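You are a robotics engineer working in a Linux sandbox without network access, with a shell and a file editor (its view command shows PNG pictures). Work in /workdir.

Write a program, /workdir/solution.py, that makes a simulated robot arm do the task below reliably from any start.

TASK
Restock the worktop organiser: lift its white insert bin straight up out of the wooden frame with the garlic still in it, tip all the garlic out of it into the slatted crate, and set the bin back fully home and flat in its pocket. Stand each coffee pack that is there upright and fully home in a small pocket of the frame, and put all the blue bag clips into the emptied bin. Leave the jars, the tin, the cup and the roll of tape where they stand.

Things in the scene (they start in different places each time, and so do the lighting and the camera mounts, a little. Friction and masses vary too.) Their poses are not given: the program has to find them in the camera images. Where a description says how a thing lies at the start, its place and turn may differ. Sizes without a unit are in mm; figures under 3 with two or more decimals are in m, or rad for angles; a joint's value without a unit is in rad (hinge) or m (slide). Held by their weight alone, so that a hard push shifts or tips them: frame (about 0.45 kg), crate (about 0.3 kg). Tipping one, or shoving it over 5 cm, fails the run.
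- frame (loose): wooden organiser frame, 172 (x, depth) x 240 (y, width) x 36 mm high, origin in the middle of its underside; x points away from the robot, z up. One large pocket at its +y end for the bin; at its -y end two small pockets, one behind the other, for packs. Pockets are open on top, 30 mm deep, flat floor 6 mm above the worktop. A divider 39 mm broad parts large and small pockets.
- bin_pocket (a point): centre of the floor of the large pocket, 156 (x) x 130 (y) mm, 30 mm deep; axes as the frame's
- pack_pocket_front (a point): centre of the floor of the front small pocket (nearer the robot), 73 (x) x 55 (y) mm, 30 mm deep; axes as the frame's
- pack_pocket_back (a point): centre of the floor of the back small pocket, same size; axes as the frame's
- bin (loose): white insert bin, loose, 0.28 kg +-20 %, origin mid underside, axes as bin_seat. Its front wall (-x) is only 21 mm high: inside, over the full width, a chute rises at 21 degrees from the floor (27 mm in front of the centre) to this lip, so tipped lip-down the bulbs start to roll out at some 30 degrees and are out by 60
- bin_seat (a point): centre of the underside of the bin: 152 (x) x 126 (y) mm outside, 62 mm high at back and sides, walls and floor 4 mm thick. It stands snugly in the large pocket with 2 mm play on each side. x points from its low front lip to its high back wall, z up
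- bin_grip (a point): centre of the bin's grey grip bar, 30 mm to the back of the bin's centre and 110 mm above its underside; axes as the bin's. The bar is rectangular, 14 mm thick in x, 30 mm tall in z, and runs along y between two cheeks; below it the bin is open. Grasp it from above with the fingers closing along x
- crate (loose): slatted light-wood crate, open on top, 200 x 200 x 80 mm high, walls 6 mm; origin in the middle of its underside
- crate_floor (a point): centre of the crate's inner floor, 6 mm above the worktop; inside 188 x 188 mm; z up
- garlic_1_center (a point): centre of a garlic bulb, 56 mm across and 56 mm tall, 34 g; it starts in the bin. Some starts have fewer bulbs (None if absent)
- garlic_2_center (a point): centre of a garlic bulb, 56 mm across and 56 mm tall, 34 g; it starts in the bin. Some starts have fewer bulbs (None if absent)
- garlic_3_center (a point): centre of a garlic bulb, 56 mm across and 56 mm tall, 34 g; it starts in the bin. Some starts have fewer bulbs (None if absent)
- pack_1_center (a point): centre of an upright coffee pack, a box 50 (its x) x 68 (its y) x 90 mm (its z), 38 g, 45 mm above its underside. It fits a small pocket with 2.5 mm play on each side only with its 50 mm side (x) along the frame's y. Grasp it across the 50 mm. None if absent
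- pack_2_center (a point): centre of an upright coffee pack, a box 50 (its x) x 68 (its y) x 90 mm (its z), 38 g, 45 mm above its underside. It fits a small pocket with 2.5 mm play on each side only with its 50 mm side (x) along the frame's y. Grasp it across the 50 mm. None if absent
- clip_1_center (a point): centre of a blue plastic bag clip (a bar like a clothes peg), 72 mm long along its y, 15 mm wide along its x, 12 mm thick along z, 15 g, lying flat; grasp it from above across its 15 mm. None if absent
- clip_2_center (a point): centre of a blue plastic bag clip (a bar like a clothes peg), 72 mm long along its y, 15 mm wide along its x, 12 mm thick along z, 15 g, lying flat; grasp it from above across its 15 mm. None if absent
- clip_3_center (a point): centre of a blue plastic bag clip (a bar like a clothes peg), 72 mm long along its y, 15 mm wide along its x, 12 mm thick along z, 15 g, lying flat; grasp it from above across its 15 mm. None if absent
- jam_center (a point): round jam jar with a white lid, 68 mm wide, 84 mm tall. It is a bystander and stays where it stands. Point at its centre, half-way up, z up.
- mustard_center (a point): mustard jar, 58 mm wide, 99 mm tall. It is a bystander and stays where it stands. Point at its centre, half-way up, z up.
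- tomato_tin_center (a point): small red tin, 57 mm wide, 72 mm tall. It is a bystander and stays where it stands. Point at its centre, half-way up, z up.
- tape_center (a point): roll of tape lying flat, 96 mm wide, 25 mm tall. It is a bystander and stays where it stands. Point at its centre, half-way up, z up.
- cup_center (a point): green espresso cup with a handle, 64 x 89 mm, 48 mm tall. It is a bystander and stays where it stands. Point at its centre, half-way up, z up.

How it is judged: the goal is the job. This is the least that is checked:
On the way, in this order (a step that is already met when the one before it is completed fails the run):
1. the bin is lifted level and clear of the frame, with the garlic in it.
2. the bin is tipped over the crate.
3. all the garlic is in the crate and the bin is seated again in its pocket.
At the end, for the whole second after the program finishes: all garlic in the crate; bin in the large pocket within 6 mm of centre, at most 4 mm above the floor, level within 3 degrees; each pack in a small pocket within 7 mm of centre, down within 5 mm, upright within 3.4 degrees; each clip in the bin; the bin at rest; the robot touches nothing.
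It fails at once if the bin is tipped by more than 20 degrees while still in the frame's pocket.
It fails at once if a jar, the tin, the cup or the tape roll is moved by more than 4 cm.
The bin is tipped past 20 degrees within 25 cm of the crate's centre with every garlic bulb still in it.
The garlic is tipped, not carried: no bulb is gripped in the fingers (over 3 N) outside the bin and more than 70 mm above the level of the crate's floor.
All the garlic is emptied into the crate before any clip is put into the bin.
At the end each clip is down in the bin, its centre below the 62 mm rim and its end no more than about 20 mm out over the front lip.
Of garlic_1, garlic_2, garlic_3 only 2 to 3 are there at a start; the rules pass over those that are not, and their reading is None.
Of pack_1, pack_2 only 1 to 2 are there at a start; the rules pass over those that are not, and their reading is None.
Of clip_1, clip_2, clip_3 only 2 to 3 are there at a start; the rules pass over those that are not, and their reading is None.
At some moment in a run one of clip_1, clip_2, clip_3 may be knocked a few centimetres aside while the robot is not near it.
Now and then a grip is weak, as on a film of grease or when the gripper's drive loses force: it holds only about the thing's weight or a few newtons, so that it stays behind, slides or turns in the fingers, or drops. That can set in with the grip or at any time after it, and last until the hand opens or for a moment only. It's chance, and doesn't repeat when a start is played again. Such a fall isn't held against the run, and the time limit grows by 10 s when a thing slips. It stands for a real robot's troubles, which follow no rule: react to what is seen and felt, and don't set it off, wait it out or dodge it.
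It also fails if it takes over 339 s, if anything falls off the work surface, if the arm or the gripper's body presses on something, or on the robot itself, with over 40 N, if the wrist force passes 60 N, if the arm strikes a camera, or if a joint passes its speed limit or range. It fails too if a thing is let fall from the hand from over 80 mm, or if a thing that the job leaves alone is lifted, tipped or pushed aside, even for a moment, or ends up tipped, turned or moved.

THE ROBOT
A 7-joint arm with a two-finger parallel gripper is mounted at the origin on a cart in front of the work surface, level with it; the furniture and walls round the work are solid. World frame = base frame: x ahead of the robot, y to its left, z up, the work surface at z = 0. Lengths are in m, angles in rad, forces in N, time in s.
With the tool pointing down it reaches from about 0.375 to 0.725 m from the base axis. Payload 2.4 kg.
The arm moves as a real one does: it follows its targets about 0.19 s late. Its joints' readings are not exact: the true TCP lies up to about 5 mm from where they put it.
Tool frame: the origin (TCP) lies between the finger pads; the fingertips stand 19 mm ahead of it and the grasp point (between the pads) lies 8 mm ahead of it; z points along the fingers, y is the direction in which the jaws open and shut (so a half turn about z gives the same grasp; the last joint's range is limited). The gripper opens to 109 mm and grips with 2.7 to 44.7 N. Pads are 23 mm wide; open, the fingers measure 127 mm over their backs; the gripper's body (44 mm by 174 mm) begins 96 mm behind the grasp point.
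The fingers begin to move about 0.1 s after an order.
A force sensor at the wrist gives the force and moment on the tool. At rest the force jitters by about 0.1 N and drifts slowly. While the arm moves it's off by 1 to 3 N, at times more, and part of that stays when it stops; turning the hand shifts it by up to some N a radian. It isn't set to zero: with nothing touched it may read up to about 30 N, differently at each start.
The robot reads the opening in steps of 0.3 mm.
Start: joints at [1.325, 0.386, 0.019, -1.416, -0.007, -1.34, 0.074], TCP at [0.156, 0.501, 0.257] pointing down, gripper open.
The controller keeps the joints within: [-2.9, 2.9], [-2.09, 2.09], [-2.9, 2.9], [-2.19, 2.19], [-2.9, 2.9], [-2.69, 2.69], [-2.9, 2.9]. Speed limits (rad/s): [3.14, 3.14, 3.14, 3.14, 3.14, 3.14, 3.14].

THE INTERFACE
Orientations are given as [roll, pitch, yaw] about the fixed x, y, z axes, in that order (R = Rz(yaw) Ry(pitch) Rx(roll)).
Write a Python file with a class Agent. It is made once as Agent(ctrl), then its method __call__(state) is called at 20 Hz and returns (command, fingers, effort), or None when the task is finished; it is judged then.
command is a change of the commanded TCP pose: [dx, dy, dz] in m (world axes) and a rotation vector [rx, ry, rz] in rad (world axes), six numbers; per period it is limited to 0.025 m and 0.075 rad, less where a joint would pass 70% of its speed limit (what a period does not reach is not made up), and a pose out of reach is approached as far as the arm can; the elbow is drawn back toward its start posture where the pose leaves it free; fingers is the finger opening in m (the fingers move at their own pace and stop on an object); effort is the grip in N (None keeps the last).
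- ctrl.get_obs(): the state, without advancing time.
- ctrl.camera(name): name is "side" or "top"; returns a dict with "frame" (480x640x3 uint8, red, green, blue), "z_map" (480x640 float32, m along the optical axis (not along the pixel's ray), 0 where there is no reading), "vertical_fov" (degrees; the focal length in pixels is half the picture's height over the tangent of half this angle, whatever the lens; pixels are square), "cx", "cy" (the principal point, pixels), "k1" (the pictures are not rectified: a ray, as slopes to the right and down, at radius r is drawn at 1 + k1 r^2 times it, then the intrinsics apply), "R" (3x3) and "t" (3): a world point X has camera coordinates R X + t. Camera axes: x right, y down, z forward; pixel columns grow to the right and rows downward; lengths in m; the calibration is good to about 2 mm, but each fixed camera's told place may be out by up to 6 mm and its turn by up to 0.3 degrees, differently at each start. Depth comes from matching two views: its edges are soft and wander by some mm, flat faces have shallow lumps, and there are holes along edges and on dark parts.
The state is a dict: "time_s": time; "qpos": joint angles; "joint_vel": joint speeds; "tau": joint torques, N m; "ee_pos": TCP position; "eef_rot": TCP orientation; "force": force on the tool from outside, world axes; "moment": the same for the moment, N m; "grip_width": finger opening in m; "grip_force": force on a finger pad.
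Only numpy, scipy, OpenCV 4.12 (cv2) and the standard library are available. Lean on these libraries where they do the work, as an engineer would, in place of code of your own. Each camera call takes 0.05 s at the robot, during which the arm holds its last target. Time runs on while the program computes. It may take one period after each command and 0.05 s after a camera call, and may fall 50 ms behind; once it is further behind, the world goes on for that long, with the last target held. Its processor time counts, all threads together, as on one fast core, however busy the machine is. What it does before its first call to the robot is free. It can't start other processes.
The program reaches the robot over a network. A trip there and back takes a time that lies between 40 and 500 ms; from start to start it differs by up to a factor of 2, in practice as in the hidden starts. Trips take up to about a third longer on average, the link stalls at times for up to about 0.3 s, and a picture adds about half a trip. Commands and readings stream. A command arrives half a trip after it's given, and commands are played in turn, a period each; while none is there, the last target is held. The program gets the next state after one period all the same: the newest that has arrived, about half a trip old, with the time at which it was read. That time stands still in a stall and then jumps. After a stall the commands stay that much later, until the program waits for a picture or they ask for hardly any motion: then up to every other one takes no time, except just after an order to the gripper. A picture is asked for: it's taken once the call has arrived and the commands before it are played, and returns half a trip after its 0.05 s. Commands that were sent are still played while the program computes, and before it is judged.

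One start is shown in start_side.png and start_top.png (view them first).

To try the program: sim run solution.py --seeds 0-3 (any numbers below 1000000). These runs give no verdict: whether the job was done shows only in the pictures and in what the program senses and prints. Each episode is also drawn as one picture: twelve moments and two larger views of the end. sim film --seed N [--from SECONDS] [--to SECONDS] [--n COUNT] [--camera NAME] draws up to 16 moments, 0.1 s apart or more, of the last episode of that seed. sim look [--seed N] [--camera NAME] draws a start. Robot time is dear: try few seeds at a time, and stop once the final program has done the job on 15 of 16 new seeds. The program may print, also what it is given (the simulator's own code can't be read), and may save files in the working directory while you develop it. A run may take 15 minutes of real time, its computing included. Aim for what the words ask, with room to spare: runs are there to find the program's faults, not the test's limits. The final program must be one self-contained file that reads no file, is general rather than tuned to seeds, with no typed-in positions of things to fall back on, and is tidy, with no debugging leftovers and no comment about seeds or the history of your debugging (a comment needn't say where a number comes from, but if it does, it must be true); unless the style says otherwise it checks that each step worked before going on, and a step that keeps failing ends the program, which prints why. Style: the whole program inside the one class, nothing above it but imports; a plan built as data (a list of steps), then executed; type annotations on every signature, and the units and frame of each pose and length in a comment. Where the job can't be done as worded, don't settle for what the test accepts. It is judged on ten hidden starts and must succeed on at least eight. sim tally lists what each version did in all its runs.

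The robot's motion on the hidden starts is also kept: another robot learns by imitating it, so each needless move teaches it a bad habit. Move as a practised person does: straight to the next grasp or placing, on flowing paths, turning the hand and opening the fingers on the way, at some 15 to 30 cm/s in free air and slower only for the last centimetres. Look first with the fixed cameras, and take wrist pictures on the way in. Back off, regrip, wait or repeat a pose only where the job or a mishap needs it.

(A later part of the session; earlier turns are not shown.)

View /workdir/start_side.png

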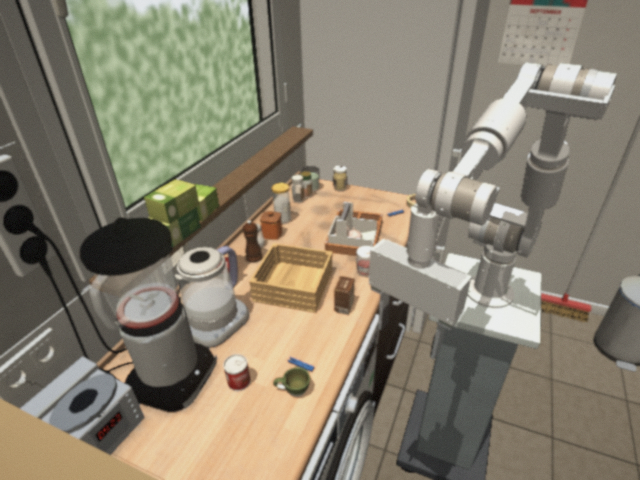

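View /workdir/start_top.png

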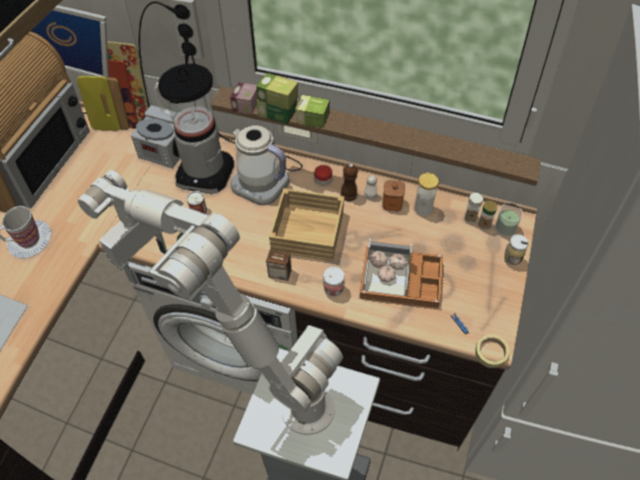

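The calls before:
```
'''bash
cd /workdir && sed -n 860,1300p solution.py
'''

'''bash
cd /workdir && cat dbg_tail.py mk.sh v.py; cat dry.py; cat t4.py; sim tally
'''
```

```text
        """Whether garlic shows in the bin."""
        return self._garlic_within(self.bin, (0, 0, 0.052), (0.05, 0.04, 0.018))

    def _garlic_in_crate(self) -> bool:
        """Whether garlic shows in the crate."""
        return self._garlic_within(self.crate, (0, 0, 0.06), (0.094, 0.094, 0.04))

    def _relief(self, body: Record) -> np.ndarray:
        """Height map (m) of one body."""
        heights = np.zeros(self.cell_centres.shape[:2], np.float32)
        corners = np.array([self._apply(body.pose, list(itertools.product(*box))) for box in body.boxes])
        for box in corners[corners[..., 2].max(1).argsort()]:
            outline = cv2.convexHull(np.transpose(self._cells(box)[::-1]).astype(np.int32).copy())
            cv2.fillConvexPoly(heights, outline, float(box[:, 2].max()))
        return heights

    def _gap(self, body: Record, points: np.ndarray) -> np.ndarray:
        """Distance (m) from points (m, world) to a body; zero inside it."""
        local = self._local(body.pose, points)[:, None]
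        return np.linalg.norm(local - local.clip(body.boxes[..., 0], body.boxes[..., 1]), axis=-1).min(1)

    def _clusters(self, points: np.ndarray) -> list[np.ndarray]:
        """Points (m, world) grouped by the connected patches they cover on the map."""
        covered = np.zeros(self.cell_centres.shape[:2], bool)
        covered[self._cells(points)] = True
        labels, count = ndimage.label(covered, np.ones((3, 3)))
        return [points[labels[self._cells(points)] == label] for label in range(1, count + 1)]

    def _summit(self, lump: np.ndarray) -> np.ndarray:
        """Centre (m, world) of the flat top of a lump of points; depth misses a strip along its far edges."""
        top = np.percentile(lump[:, 2], 90)
        centre = self.cell_centres[self._height_map(lump) > top - 0.01].mean(0)
        away = sum((centre - view.pose[:2, 3]) / np.linalg.norm(centre - view.pose[:2, 3]) for view in self.views)
        return np.r_[centre + 0.0035 * away, top]

    def _find_packs(self) -> None:
        """Add the packs not yet known: dark brown lumps within reach that an upright pack's edges fit."""
        if len(self.packs) == len(self.PACK_POCKETS) or any(pack.lost for pack in self.packs):
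            return
        points, colours = self._points()
        points = points[(points[:, 2] > 0.06) & (points[:, 2] < 0.125) & (colours[:, 0] < 0.75)
                        & (colours[:, 2] < 0.75) & (colours[:, 0] > 0.9 * colours[:, 1])]
        known = self._others()
        for body in known:
            points = points[self._gap(body, points) > 0.015]
        for lump in self._clusters(points):
            if len(lump) < 100:
                continue
            centre = self._summit(lump)
            if np.hypot(*centre[:2]) > self.REACH or abs(centre[2] - 0.088) > 0.014:
                continue
            options = [self._body("pack", self._pose((*centre[:2], 0.045), (0, 0, yaw)))
                       for yaw in np.radians(np.arange(0, 180, 12))]
            if not self._looks_brown(options[0]):
                continue
            shifts = self._grid((0.006, 0.006, 0, 0, 0, 0), (0.002, 1))
            pack = options[np.argmax([self._search(self.views, option, option.pose @ shifts, [])
                                      for option in options])]
            self._fit(self.views, [pack], known)
            apart = all(self._distance(pack.pose, other.pose) > 0.045 for other in self.packs)
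            if pack.support > 0.5 and apart and len(self.packs) < len(self.PACK_POCKETS):
                self.packs.append(pack)

    def _looks_brown(self, pack: Record) -> bool:
        """Whether the top of a supposed pack has a pack's colour; the jars have white lids."""
        ticks = np.linspace(-0.018, 0.018, 7)
        colours = self._colours_at(self._apply(pack.pose, list(itertools.product(ticks, ticks, [0.044]))), [])
        brown = (colours.max(1) < 0.8) & (colours[:, 0] > 0.97 * colours[:, 1])
        return brown.sum() > 0.4 * len(brown)

    def _blue_points(self, view: Record) -> np.ndarray:
        """Clip-blue pixels of a view as points (m, world), each patch laid on the surface it rests on."""
        cloud, eye = self._cloud(view), view.pose[:3, 3]
        red, green, blue = (channel / tone for channel, tone in zip(cv2.split(view.image), cloud.tone))
        mask = (blue > 2.3 * red) & (green > 1.4 * red) & (blue > 0.35)
        labels = cv2.connectedComponents(mask.astype(np.uint8))[1][mask]
        pixels, depths, patches = np.argwhere(mask)[:, ::-1], view.nearest[mask] * cloud.scale, [np.zeros((0, 3))]
        for label in np.flatnonzero(np.bincount(labels) >= 8):
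            rays = self._rays(view, pixels[labels == label]) @ view.pose[:3, :3].T
            rough = eye + np.median(rays * depths[labels == label, None], axis=0)
            if rough[0] > self.AREA[0][0] and np.hypot(*rough[:2]) < self.REACH + 0.05 and -0.02 < rough[2] < 0.11:
                height = self._floor_under(rough) + 0.007
                perched = rough[2] > height + 0.04
                patches.append(eye + rays * ((rough[2] if perched else height) - eye[2]) / rays[:, 2:])
        return np.vstack(patches)

    def _floor_under(self, point: np.ndarray) -> float:
        """Height (m, world) of the surface on which a flat thing seen at a rough point (m, world) lies."""
        for body, heights in ((self.bin, (0.016,)), (self.frame, (0.006, 0.036)), (self.crate, (0.006,))):
            if body is not self.held and self._within(body, point):
                return heights[np.abs(np.subtract(heights, point[2])).argmin()]
        return 0.0

    def _within(self, body: Record, point: np.ndarray) -> bool:
        """Whether a point (m, world) is over a body's floor."""
        return bool((np.abs(self._local(body.pose, point)[:2]) < body.boxes[0, :2, 1]).all())

    def _find_clips(self) -> list[Record]:
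        """Update the clips that lie outside the bin, keeping those now hidden; returns the ones seen whole."""
        whole, partial = [], []
        for patch in self._clusters(np.vstack([self._blue_points(view) for view in self.views])):
            if self.held is not self.bin and self._within(self.bin, patch.mean(0)):
                continue
            for strip in self._strips(patch):
                centre = strip.mean(0) - (0, 0, 0.001)
                along = np.linalg.eigh(np.cov(strip[:, :2].T))[1][:, 1]
                ends = np.percentile((strip - centre)[:, :2] @ along, (2, 98))
                centre[:2] += along * ends.mean()
                clip = self._body("clip", self._pose(centre, (0, 0, np.arctan2(-along[0], along[1]))))
                (whole if np.ptp(ends) > 0.045 else partial).append(clip)
        hidden = [clip for clip in self.clips if all(
            self._visible(view, self._apply(clip.pose, clip.points), self._others()).mean() < 0.9
            for view in self.views)]
        self.clips = list(whole)
        for clip in hidden + partial:
            if all(self._distance(clip.pose, other.pose) > 0.045 for other in self.clips):
                self.clips.append(clip)
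        self.clips_seen = max(self.clips_seen, len(whole) + self.clips_stowed)
        return whole

    @staticmethod
    def _strips(patch: np.ndarray) -> list[np.ndarray]:
        """Split a patch of points (m, world) into clip-wide strips, so that touching clips come apart."""
        angles = np.radians(np.arange(0, 180, 6))
        strips, least = [], max(25, 0.25 * len(patch))
        while len(patch) >= least:
            across = (patch - patch.mean(0))[:, :2] @ np.array([np.cos(angles), np.sin(angles)])
            off_line = np.abs(across[..., None] - np.arange(-0.03, 0.031, 0.003)).reshape(len(patch), -1)
            inside = off_line[:, (off_line < 0.008).sum(0).argmax()] < 0.013
            if inside.sum() < least:
                break
            strips.append(patch[inside])
            patch = patch[~inside]
        return strips

    # ------------------------------------------------------------------ cameras and model fitting

    def _view(self, name: str) -> Record:
        """Take a picture; the record also holds the camera's told pose and its focal length (pixels)."""
        shot = self.ctrl.camera(name)
        view = Record(name=name, image=shot["frame"].astype(np.float32), depth=shot["z_map"], k1=shot["k1"],
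                      focal=len(shot["z_map"]) / 2 / np.tan(np.radians(shot["vertical_fov"]) / 2),
                      centre=np.array([shot["cx"], shot["cy"]]), told=self._pose(-shot["R"].T @ shot["t"]),
                      slot=6 * self.CAMERAS.index(name), cloud=None)
        view.told[:3, :3] = shot["R"].T
        view.light = cv2.LUT(shot["frame"], np.linspace(0, 1, 256, dtype=np.float32) ** self.GAMMA)
        view.nearest = np.where(view.depth > 0, view.depth,
                                cv2.erode(np.where(view.depth > 0, view.depth, 9), np.ones((7, 7))))
        self._mount(view)
        return view

    def _mount(self, view: Record) -> None:
        """Set a view's camera pose to the told one, corrected by the calibration."""
        view.pose = view.told @ self._pose(*self.calibration[view.slot:view.slot + 6].reshape(2, 3))

    def _project(self, view: Record, points: np.ndarray) -> np.ndarray:
        """Pixels (column, row) of points (m, world)."""
        seen = self._local(view.pose, points)
        slopes = seen[..., :2] / seen[..., 2:]
        radius2 = slopes[..., :1] ** 2 + slopes[..., 1:] ** 2
        return slopes * (view.focal * (1 + view.k1 * radius2)) + view.centre

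    @staticmethod
    def _rays(view: Record, pixels: np.ndarray) -> np.ndarray:
        """Rays (camera frame, unit depth) through pixels (column, row)."""
        lens = np.array([[view.focal, 0, view.centre[0]], [0, view.focal, view.centre[1]], [0, 0, 1]])
        slopes = cv2.undistortPoints(pixels.astype(float).reshape(-1, 1, 2), lens, np.array([view.k1, 0, 0, 0]))
        return np.c_[slopes[:, 0], np.ones(len(slopes))]

    @staticmethod
    def _sample(image: np.ndarray, pixels: np.ndarray, mode: int = cv2.INTER_LINEAR) -> np.ndarray:
        """Image values on a 2D array of pixels (column, row)."""
        return cv2.remap(image, pixels.astype(np.float32), None, mode, borderMode=cv2.BORDER_REPLICATE)

    def _visible(self, view: Record, points: np.ndarray, bodies: Sequence[Record]) -> np.ndarray:
        """Which points (m, world) are hidden neither by the bodies nor by something in the depth map."""
        measured = self._sample(view.nearest, self._project(view, points)[None], cv2.INTER_NEAREST)[0]
        clear = measured > self._local(view.pose, points)[:, 2] - 0.06
        for body in bodies:
            start = self._local(body.pose, points[clear])
            sight = self._local(body.pose, view.pose[:3, 3]) - start
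            low, high = ((body.boxes.T[..., None] - start.T[:, None]) / sight.T[:, None])
            enter, leave = np.minimum(low, high).max(0), np.maximum(low, high).min(0)
            clear[clear] = ~(leave > np.maximum(enter, 0) + 2e-4).any(0)
        return clear

    def _edges(self, view: Record, body: Record, chosen: np.ndarray) -> tuple[np.ndarray, np.ndarray, np.ndarray]:
        """The chosen edge points of a body (m, world), their pixels and their unit normals in the image."""
        points = self._apply(body.pose, body.points[chosen])
        pixels = self._project(view, points)
        along = self._project(view, points + 1e-3 * body.directions[chosen] @ body.pose[:3, :3].T) - pixels
        return points, pixels, along[:, ::-1] * (1, -1) / np.linalg.norm(along, axis=1, keepdims=True)

    def _contrast(self, image: np.ndarray, pixels: np.ndarray, normals: np.ndarray) -> np.ndarray:
        """Size of the colour step across the given normals, on a 2D array of pixels."""
        step = self._sample(image, pixels + 0.6 * normals) - self._sample(image, pixels - 0.6 * normals)
        return np.sqrt(np.einsum("ijk,ijk->ij", step, step))

    def _grid(self, spans: Sequence[float], steps: Sequence[float]) -> np.ndarray:
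        """Poses on a grid of +-spans (x, y, z in m, rotation vector in rad); steps is (m, rad)."""
        ticks = [np.arange(-round(span / step), round(span / step) + 1) * step
                 for span, step in zip(spans, np.repeat(steps, 3))]
        moves = np.stack(np.meshgrid(*ticks), -1).reshape(-1, 6)
        return self._pose(moves[:, :3], moves[:, 3:])

    def _search(self, views: Sequence[Record], body: Record, poses: np.ndarray, others: Sequence[Record]) -> float:
        """Put a body at the one of some nearby poses that best meets colour edges; returns its score, 0..1."""
        scores, count = np.zeros(len(poses)), 0
        for view in views:
            chosen = np.flatnonzero(self._visible(view, self._apply(body.pose, body.points), [body, *others]))
            chosen = chosen[::1 + len(body.points) // 200]
            if len(chosen):
                points = self._apply_each(poses, body.points[chosen])
                contrast = self._contrast(view.image, self._project(view, points), self._edges(view, body, chosen)[2])
                scores += (contrast / (contrast + 30)).sum(1)
                count += len(chosen)
        if count < 15:
            return 0.0
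        body.pose = poses[scores.argmax()]
        return float(scores.max() / count)

    def _edge_offsets(self, view: Record, pixels: np.ndarray, normals: np.ndarray,
                      reach: float) -> tuple[np.ndarray, np.ndarray]:
        """Distance (pixels) along each normal to the likeliest colour edge within reach (pixels), and a weight.

        Edges are placed in linear light; in the encoded picture, blur draws them toward their dark side.
        """
        ticks = np.arange(-8, 9) * 0.5
        line = pixels[:, None] + ticks[:, None] * normals[:, None]
        profile = self._contrast(view.light, line, normals[:, None])
        before, here, after = profile[:, :-2], profile[:, 1:-1], profile[:, 2:]
        strength = ((here >= before) & (here > after)) * self._contrast(view.image, line[:, 1:-1], normals[:, None])
        best = np.arange(len(pixels)), (strength * np.exp(-0.5 * (ticks[1:-1] / reach) ** 2)).argmax(1)
        before, here, after, strength = before[best], here[best], after[best], strength[best]
        offsets = ticks[1 + best[1]] + 0.25 * (after - before) / np.maximum(2 * here - before - after, 1e-5)
        return offsets, strength ** 2 / (strength ** 2 + 15 ** 2) / (1 + (offsets / (0.8 * reach)) ** 2) ** 2

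    def _fit(self, views: Sequence[Record], bodies: Sequence[Record], others: Sequence[Record] = (),
             calibrate: bool = False) -> None:
        """Refine the bodies' poses, and the calibration if asked, by robust Gauss-Newton on edge offsets.

        To calibrate, the frame must come first. The others only hide edges. Each body's support becomes the
        share of its visible edges that were found.
        """
        shared = len(self.calibration)
        first = 0 if calibrate else shared
        chosen = [[np.flatnonzero(self._visible(view, self._apply(body.pose, body.points), [*bodies, *others]))
                   for view in views] for body in bodies]
        prior = np.diag(np.r_[np.zeros(shared), np.ravel([body.freedom for body in bodies]) ** -2.0])
        kept = len(self.covariance)
        if calibrate:
            prior[:kept, :kept] = np.linalg.inv(self.covariance)
        drift = np.r_[self.calibration - self.calibration_mean, np.zeros(6 * len(bodies))]
        for reach in (2.5, 2.0, 1.6, 1.3, 1.0, 1.0):
            tool, jacobian = self._kinematics(self.state["qpos"] + self.calibration[12:])
            normal, gradient = prior.copy(), -prior @ drift
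            for index, body in enumerate(bodies):
                found = 0
                for view, seen in zip(views, chosen[index]):
                    if len(seen) == 0:
                        continue
                    points, pixels, normals = self._edges(view, body, seen)
                    offsets, weights = self._edge_offsets(view, pixels, normals, reach)
                    nudged = self._project(view, points[:, None] + 1e-4 * np.eye(3)) - pixels[:, None]
                    slope = np.einsum("nij,nj->ni", nudged, normals) / 1e-4  # pixels per m, world axes
                    rows = np.zeros((len(seen), len(drift)))
                    rows[:, view.slot:view.slot + 6] = -self._twist_rows(view.pose, points, slope)
                    rows[:, shared + 6 * index:shared + 6 * index + 6] = self._twist_rows(body.pose, points, slope)
                    if body.on_arm:
                        rows[:, 12:shared] = self._twist_rows(self._pose(tool[:3, 3]), points, slope) @ jacobian
                    weighted = rows.T * (weights / self.EDGE_NOISE ** 2)
                    normal += weighted @ rows
                    gradient += weighted @ offsets
                    found += np.count_nonzero(weights > 0.15)
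                body.seen = sum(map(len, chosen[index]))
                body.support = found / max(body.seen, 30)
            change = np.r_[np.zeros(first), np.linalg.solve(normal[first:, first:], gradient[first:])]
            drift += change
            self.calibration = self.calibration + change[:shared]
            for view in views:
                self._mount(view)
            arm_change = self._tool_pose() @ np.linalg.inv(tool)
            for body, twist in zip(bodies, change[shared:].reshape(-1, 2, 3)):
                body.pose = (arm_change @ body.pose if body.on_arm else body.pose) @ self._pose(*twist)
        if calibrate:
            self.covariance = self.FADING * np.linalg.inv(normal)[:kept, :kept]
            self.calibration_mean = self.calibration.copy()

    def _twist_rows(self, pose: np.ndarray, points: np.ndarray, slope: np.ndarray) -> np.ndarray:
        """Pixels by which edge points (m, world) move per m and per rad of a small motion in a pose's frame."""
        slope = slope @ pose[:3, :3]
        return np.c_[slope, np.cross(self._local(pose, points), slope)]

    def _cloud(self, view: Record) -> Record:
        """A view's points (m, world) over the work area, with their colours relative to the worktop's."""
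        if view.cloud is None:
            if view.name not in self.lenses:
                corners = self._project(view, np.array(list(itertools.product(*self.AREA, (0, 0.4)))))
                mask = cv2.fillConvexPoly(np.zeros(view.depth.shape, np.uint8),
                                          cv2.convexHull(corners.astype(np.int32)), 1)
                self.lenses[view.name] = np.flatnonzero(mask), self._rays(view, np.argwhere(mask)[:, ::-1])
            index, rays = self.lenses[view.name]
            eye = view.pose[:3, 3]
            sight = (view.pose[:3, :3] @ rays.T) * view.depth.ravel()[index]
            worktop = np.flatnonzero(np.abs(sight[2] + eye[2]) < 0.02)[::7]
            scale = -eye[2] / np.median(sight[2, worktop])
            x, y, z = points = sight * scale + eye[:, None]
            (x0, x1), (y0, y1) = self.AREA
            smooth = cv2.morphologyEx(view.nearest, cv2.MORPH_GRADIENT, np.ones((3, 3))).ravel()[index] < 0.035
            keep = smooth & (x > x0) & (x < x1) & (y > y0) & (y < y1) & (z > -0.02) & (z < 0.5)
            colours = view.image.reshape(-1, 3)
            tone = np.median(colours[index[worktop]], axis=0)
            view.cloud = Record(points=points[:, keep].T, colours=colours[index[keep]] / tone, tone=tone, scale=scale)
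        return view.cloud

    def _cells(self, points: np.ndarray) -> tuple[np.ndarray, np.ndarray]:
        """Map cells (row, column) under points (m, world)."""
        cells = ((points[..., :2] - np.array(self.AREA)[:, 0]) / self.CELL).astype(int)
        return tuple(np.clip(cells, 0, np.array(self.cell_centres.shape[:2]) - 1).T)

    def _height_map(self, points: np.ndarray) -> np.ndarray:
        """Height (m) of the highest of some points (m, world) over each map cell."""
        heights = np.zeros(self.cell_centres.shape[:2])
        np.maximum.at(heights, self._cells(points), points[:, 2])
        return heights.astype(np.float32)

    def _match(self, heights: np.ndarray, boxes: np.ndarray, yaws: np.ndarray) -> np.ndarray:
        """Rough pose on the worktop of a shape (boxes, m, own frame) in a height map, at one of the yaws (rad)."""
        half = int(np.abs(boxes[:, :2]).max() * 1.25 / self.CELL)
        plan = np.zeros((2 * half + 1,) * 2, np.float32)
        for box in boxes[np.argsort(boxes[:, 2, 1])]:
            (row0, row1), (column0, column1) = np.round(box[:2] / self.CELL).astype(int) + half
            plan[row0:row1 + 1, column0:column1 + 1] = box[2, 1]
        plan = cv2.GaussianBlur(plan, (0, 0), 1)
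        heights = cv2.GaussianBlur(np.pad(np.minimum(heights, 0.16), half), (0, 0), 1)
        results = []
        for yaw in yaws:
            turned = cv2.warpAffine(plan, cv2.getRotationMatrix2D((half, half), np.degrees(yaw), 1), plan.shape)
            inside = (cv2.dilate(turned, np.ones((3, 3))) > 0.002).astype(np.float32)
            misfit = (cv2.matchTemplate(heights ** 2, inside, cv2.TM_CCORR)
                      - 2 * cv2.matchTemplate(heights, turned, cv2.TM_CCORR)) / (turned ** 2).sum()
            results.append((misfit.min(), misfit.argmin(), yaw))
        _, cell, yaw = min(results)
        return self._pose((*self.cell_centres.reshape(-1, 2)[cell], 0), (0, 0, yaw))

    # ------------------------------------------------------------------ geometry

    @staticmethod
    def _pose(position: Sequence[float] = (0, 0, 0), turn: Sequence[float] = (0, 0, 0)) -> np.ndarray:
        """Pose from a position (m) and a rotation vector (rad); stacks of both give a stack of poses."""
        pose = np.zeros(np.shape(position)[:-1] + (4, 4))
        pose[..., :3, :3] = Rotation.from_rotvec(turn).as_matrix()
        pose[..., :3, 3] = position
        pose[..., 3, 3] = 1
        return pose

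    @staticmethod
    def _apply(pose: np.ndarray, points: Sequence) -> np.ndarray:
        """Points (m) from a pose's own frame to its parent frame."""
        return np.asarray(points) @ pose[:3, :3].T + pose[:3, 3]

    @staticmethod
    def _apply_each(poses: np.ndarray, points: np.ndarray) -> np.ndarray:
        """Points (m) from the own frame to the parent frame of each of a stack of poses."""
        return points @ poses[:, :3, :3].transpose(0, 2, 1) + poses[:, None, :3, 3]

    @staticmethod
    def _local(pose: np.ndarray, points: np.ndarray) -> np.ndarray:
        """Points (m) from a pose's parent frame to its own frame."""
        return (points - pose[:3, 3]) @ pose[:3, :3]

    @staticmethod
    def _yaw(pose: np.ndarray) -> float:
        """Heading (rad) of a pose's x axis."""
        return float(np.arctan2(pose[1, 0], pose[0, 0]))

    @staticmethod
    def _distance(first: np.ndarray, second: np.ndarray) -> float:
        """Horizontal distance (m) between two poses."""
        return float(np.hypot(*(first - second)[:2, 3]))

    @staticmethod
    def _tilt(pose: np.ndarray) -> float:
        """Angle (rad) between a pose's z axis and the vertical."""
        return float(np.arccos(np.clip(pose[2, 2], -1, 1)))

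    def _kinematics(self, joints: np.ndarray) -> tuple[np.ndarray, np.ndarray]:
        """TCP pose and 6x7 Jacobian (m/rad over rad/rad, world axes) at the given joint angles (rad)."""
        turns = Rotation.from_rotvec(np.array(self.AXES) * joints[:, None]).as_matrix()
        point, turn, origins, axes = np.array(self.SHOULDER), np.eye(3), [], []
        for axis, joint_turn, link in zip(self.AXES, turns, self.LINKS):
            origins.append(point)
            axes.append(turn @ axis)
            turn = turn @ joint_turn
            point = point + turn @ link
        pose = self._pose(point)
        pose[:3, :3] = turn * (-1, -1, 1)
        return pose, np.vstack([np.cross(axes, point - np.array(origins)).T, np.transpose(axes)])

    def _model(self, kind: str) -> Record:
        """A shape's boxes, points with directions along its outer edges, and surface points (m, own frame)."""
        boxes = np.reshape(self.SHAPES[kind], (-1, 3, 2)) / 1000
        if kind == "hand":
            boxes[1:, 1] += np.array([[0.5], [-0.5]]) * self.MODEL_OPENING
        spacing = 0.003 if kind == "pack" else 0.006
        samples = []
        for box, axis in itertools.product(boxes, range(3)):
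            across = [(axis + 1) % 3, (axis + 2) % 3]
            ticks = np.arange(np.ceil(box[axis, 0] / spacing + 0.4), box[axis, 1] / spacing - 0.4) * spacing
            around = np.zeros((4, 3))
            around[:, across] = list(itertools.product((-1e-4, 1e-4), repeat=2))
            around[:, axis] = 1e-5
            for corner in itertools.product(*box[across]):
                edge = np.zeros((len(ticks), 6))
                edge[:, axis], edge[:, across], edge[:, 3 + axis] = ticks, corner, 1
                probes = (edge[:, None, :3] + around)[:, :, None]
                solid = ((probes > boxes[..., 0]) & (probes < boxes[..., 1])).all(-1).any(-1)
                samples.append(edge[solid.sum(1) == 1])
        samples = np.unique(np.vstack(samples).round(6), axis=0)
        surface = []
        for box in boxes:
            grid = np.array(list(itertools.product(*(np.linspace(*span, int(np.ptp(span) / 0.006) + 2)
                                                     for span in box))))
            surface.append(grid[((grid == box[:, 0]) | (grid == box[:, 1])).any(1)])
        return Record(boxes=boxes, points=samples[:, :3], directions=samples[:, 3:], surface=np.vstack(surface))

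    def _body(self, kind: str, pose: np.ndarray) -> Record:
        """A thing of the given shape standing at a pose."""
        return Record(kind=kind, pose=pose, freedom=self.STANDING, on_arm=False, lost=False, support=0.0, seen=0,
                      **vars(self.models[kind]))

    def _hand(self, opening: float) -> Record:
        """The hand as a body, at its present pose, with the fingers at an opening (m)."""
        hand = self._body("hand", self._tool_pose())
        spread = (opening - self.MODEL_OPENING) / 2
        hand.boxes, hand.points = hand.boxes.copy(), hand.points.copy()
        on_finger = hand.points[:, 2] > hand.boxes[0, 2, 1] + 1e-4
        hand.points[on_finger, 1] += spread * np.sign(hand.points[on_finger, 1])
        hand.boxes[1:, 1] += [[spread], [-spread]]
        hand.freedom, hand.on_arm = self.ON_WRIST, True
        return hand
```

```text

import pickle, time, traceback
np.set_printoptions(precision=1,suppress=True,linewidth=170)
Base=Agent
class Tap:
    def __init__(s,c): s.c=c; s.shots=[]
    def get_obs(s): return s.c.get_obs()
    def camera(s,n):
        r=s.c.camera(n); s.shots.append((n,r,s.c.get_obs())); return r
class Agent(Base):
    VERB=VERBOSE
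    ATTEMPTS=2
    def __init__(s,ctrl):
        super().__init__(Tap(ctrl)); s.log=[]; s.snaps=[]; s.weak=False
    def tweak(s,r): return r
    def __call__(s,st):
        try: r=super().__call__(st)
        except Exception: print(traceback.format_exc()); r=None
        s.log.append((st,s.sent,s.opening,s.effort))
        if s.held is not None and st['grip_force']<.5*min(s.effort,8) and not s.weak: print('  weak',st['time_s'],s.held.kind,st['grip_force']); s.weak=True
        if s.held is None: s.weak=False
        if r is None:
            k=int(abs(s.ctrl.shots[0][1]['t'][0])*1e6); print('log',k)
            [x[1].update(z_map=x[1]['z_map'].astype(np.float16)) for x in s.ctrl.shots];pickle.dump((s.log,s.ctrl.shots[:34],s.snaps[:16]),open('/workdir/data/run_%d.pkl'%k,'wb'))
        return r and s.tweak(r)
    def desc(s,b):
        rel=b.kind in('bin','pack') and s._distance(b.pose,s.frame.pose)<.11
        T=np.linalg.inv(s.frame.pose)@b.pose if rel else b.pose
        return f"{b.kind}{'*' if rel else ''}{T[:3,3]*1000}{Rotation.from_matrix(T[:3,:3]).as_euler('xyz',True)}s{b.support:.2f}"
    def _survey(s):
        t=time.process_time(); super()._survey()
        print('survey %.2f'%(time.process_time()-t),*[s.desc(b) for b in [s.frame,s.crate,*s.packs]],len(s.clips),'clips')
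    def _look(s,*a,**k):
        g=s.grip
        s.snaps.append((len(s.ctrl.shots),pickle.dumps({n:v for n,v in vars(s).items() if n not in('ctrl','log','snaps','views','commands','lenses','models','cell_centres')})))
        yield from super()._look(*a,**k)
        if s.VERB and k.get('settle',True):
            print(' look %.1f'%s.state['time_s'],*[s.desc(b) for b in [s.frame,s.bin,*s.packs]],'clips',len(s.clips),'err',(s._tool_pose()[:3,3]-s.state['ee_pos'])*1000,'dgrip',(s.grip-g)[:3,3]*1000 if s.held else '',np.array(s.note)*100 if s.held else '')
    def _stream(s,w,lim,*a):
        n=len(s.log); ok=yield from super()._stream(w,lim,*a)
        if np.ndim(lim):
            L=s.log[n:];z=np.array([l[0]['ee_pos'][2] for l in L]);i=np.argmin(abs(z-(z[0]-.039)))
            print('  insert',s.held.kind,ok,'track',(L[i][0]['ee_pos']-s.sent[:3,3])[:2]*1000,'w %.1f'%(L[0][0]['grip_width']*1000),'F',np.abs([l[0]['force']-L[0][0]['force'] for l in L]).max(0))
        return ok
    def _relocate(s,b):
        w=s.desc(b);t=time.process_time();super()._relocate(b);print('  RELOCATE',w,'->',s.desc(b),b.lost,getattr(s,'note',''),'%.2f'%(time.process_time()-t))
    def _close(s,b,*a,**k):
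        f=s.state['force'].copy()
        try: yield from super()._close(b,*a,**k)
        finally:
            if s.VERB: print(' close %.1f'%s.state['time_s'],s.desc(b),'w %.1f'%(s.state['grip_width']*1000),'g %.1f'%s.state['grip_force'],s.state['force']-f,'tilt %.2f'%(np.pi-s._tilt(s.sent)))
    def _release(s,*a):
        if s.VERB>1: print(' release %.1f'%s.state['time_s'],s.state['force']-s.log[0][0]['force'],s.state['grip_width'])
        yield from super()._release(*a)
(cat solution.py; echo "VERBOSE=${1:-1}"; cat dbg_tail.py $2) > dbg.py
python3 lint.py
import numpy as np, cv2, pickle
def load(i): return pickle.load(open(f'data/s{i}.pkl','rb'))
def rays(c):
    f=240/np.tan(np.radians(c['vertical_fov'])/2)
    u,v=np.meshgrid(np.arange(640),np.arange(480))
    d=np.stack([(u-c['cx'])/f,(v-c['cy'])/f],-1); x=d.copy()
    for _ in range(12): x=d/(1+c['k1']*(x**2).sum(-1,keepdims=True))
    return np.concatenate([x,np.ones((480,640,1))],-1)
def cloud(c,z=None):
    z=c['z_map'] if z is None else z
    return (rays(c)*z[...,None]-c['t'])@c['R']
def proj(c,X):
    f=240/np.tan(np.radians(c['vertical_fov'])/2)
    p=X@c['R'].T+c['t']; x=p[...,:2]/p[...,2:]
    return x*(1+c['k1']*(x**2).sum(-1,keepdims=True))*f+[c['cx'],c['cy']]
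np.set_printoptions(precision=2,suppress=True,linewidth=170)
class Fake:
    def camera(s,n): return s.d[n]
def draw(a,view,b,bodies,h=55,S=600):
    c=a._project(view,a._apply(b.pose,b.points.mean(0))).astype(int)
    im=cv2.copyMakeBorder(view.image.astype(np.uint8),200,200,200,200,0)
    im=cv2.resize(im[c[1]+200-h:c[1]+200+h,c[0]+200-h:c[0]+200+h,::-1],(S,S),interpolation=cv2.INTER_CUBIC)
    for o in bodies:
        P=a._apply(o.pose,o.points);P=P[a._visible(view,P,bodies)]
        for p in (a._project(view,P)-c+h+.5)*S/2/h-.5: cv2.circle(im,tuple(int(x) for x in p.round()),1,(0,0,255) if o.kind in('bin','hand') else (0,255,0),-1)
    return im
def replay(k,i,cls=None):
    import solution
    log,shots,snaps=pickle.load(open(f'data/run_{k}.pkl','rb')) if not isinstance(k,tuple) else k
    n,s=snaps[i];f=Fake();f.d={x[0]:dict(x[1],z_map=x[1]['z_map'].astype(np.float32)) for x in shots[n:n+2]};f.get_obs=lambda:shots[n+1][2]
    a=(cls or solution.Agent)(f);vars(a).update(pickle.loads(s));a.state=shots[n+1][2]
    return a
def sheet(ims,w,fn='a.png'):
    ims=ims+[ims[0]*0]*(-len(ims)%w);cv2.imwrite(fn,np.vstack([np.hstack(ims[i:i+w]) for i in range(0,len(ims),w)]))
def trace(k,t0,t1,step=1):
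    log=pickle.load(open(f'data/run_{k}.pkl','rb'))[0]
    for st,s,o,e in [l for l in log if t0<=l[0]['time_s']<=t1][::step]: print('%.2f'%st['time_s'],(st['ee_pos']*1000).round(1),(s[:3,3]*1000).round(1),(st['force']-log[0][0]['force']).round(1),st['moment']-log[0][0]['moment'],'%.1f %.1f'%(st['grip_width']*1000,st['grip_force']),o,e)
# offline dry run: ideal arm, first pictures only, looks stubbed; catches plain code errors and shows paths
from v import *
import ik,sys,time
from solution import Agent
from scipy.spatial.transform import Rotation as Ro
class D(Agent):
    def _look(s,question=True): yield from s._settle()
    def _find_clips(s):
        if s.clutter is None: return super()._find_clips()
        return s.clips
    def _garlic_in_bin(s): return False
    def _garlic_in_crate(s): return True
    def _close(s,b,width,effort):
        s.obj=width;s.ev.append('%s%.0f'%(b.kind[0],np.degrees(np.pi-s._tilt(s.sent))));yield from super()._close(b,width,effort)
for i in range(8):
    d=load(i);f=Fake();f.d={n:d[n][0] for n in('top','side')};a=D(f);a.ev=[];st=dict(d['st']);q=ik.q0;p,R,_=ik.fk(q);Q=[];C=[];T=[]
    while 1:
        t=time.process_time();r=a(st);T.append(time.process_time()-t)
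        if r is None:break
        p=p+r[0][:3];R=Ro.from_rotvec(r[0][3:]).as_matrix()@R;n=ik.step(q,p,R,.07);w=r[1] or a.obj;Q.append(n);C.append(r[0])
        st=dict(st,qpos=n,joint_vel=(n-q)*20,time_s=st['time_s']+.05,grip_width=w,grip_force=20*(r[1]==0));q=n
    C=np.array(C);print(i,round(st['time_s'],1),a.ev,np.abs(Q).max(0),np.abs(np.diff(Q,axis=0)).max()*20,np.linalg.norm(C.reshape(-1,2,3),axis=2).max(0)*20,np.sort(T)[-3:],[k.pose[:2,3]*1000 for k in a.packs][:0])
from v import *
from dbg import Agent
for i in range(8):
    d=load(i);f=Fake();f.d={n:d[n][0] for n in('top','side')};f.get_obs=lambda:d['st'];a=Agent(f);a(d['st'])
version 1, cap.py: 8 runs, on seeds 0-7; peak wrist force 0 N, highest fall 0 mm, largest shift of a thing to be left alone 0 mm
version 2, probe.py: 2 runs, on seeds 2,5; peak wrist force 3 N, highest fall 0 mm, largest shift of a thing to be left alone 0 mm
version 3, dbg.py: 1 runs, on seeds 2; peak wrist force 27 N, highest fall 28 mm, largest shift of a thing to be left alone 0 mm
version 4, dbg.py: 2 runs, on seeds 2-3; peak wrist force 7 N, highest fall 98 mm, largest shift of a thing to be left alone 0 mm
version 5, dbg.py: 2 runs, on seeds 2-3; peak wrist force 62 N, highest fall 92 mm, largest shift of a thing to be left alone 29 mm
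version 6, dbg.py: 2 runs, on seeds 2-3; peak wrist force 13 N, highest fall 68 mm, largest shift of a thing to be left alone 0 mm
version 7, dbg.py: 2 runs, on seeds 2-3; peak wrist force 45 N, highest fall 47 mm, largest shift of a thing to be left alone 70 mm
version 8, dbg.py: 4 runs, on seeds 0-1,4-5; peak wrist force 27 N, highest fall 97 mm, largest shift of a thing to be left alone 0 mm
version 9, dbg.py: 4 runs, on seeds 1,4,6-7; peak wrist force 25 N, highest fall 89 mm, largest shift of a thing to be left alone 0 mm
The program as it stands hasn't run.
```

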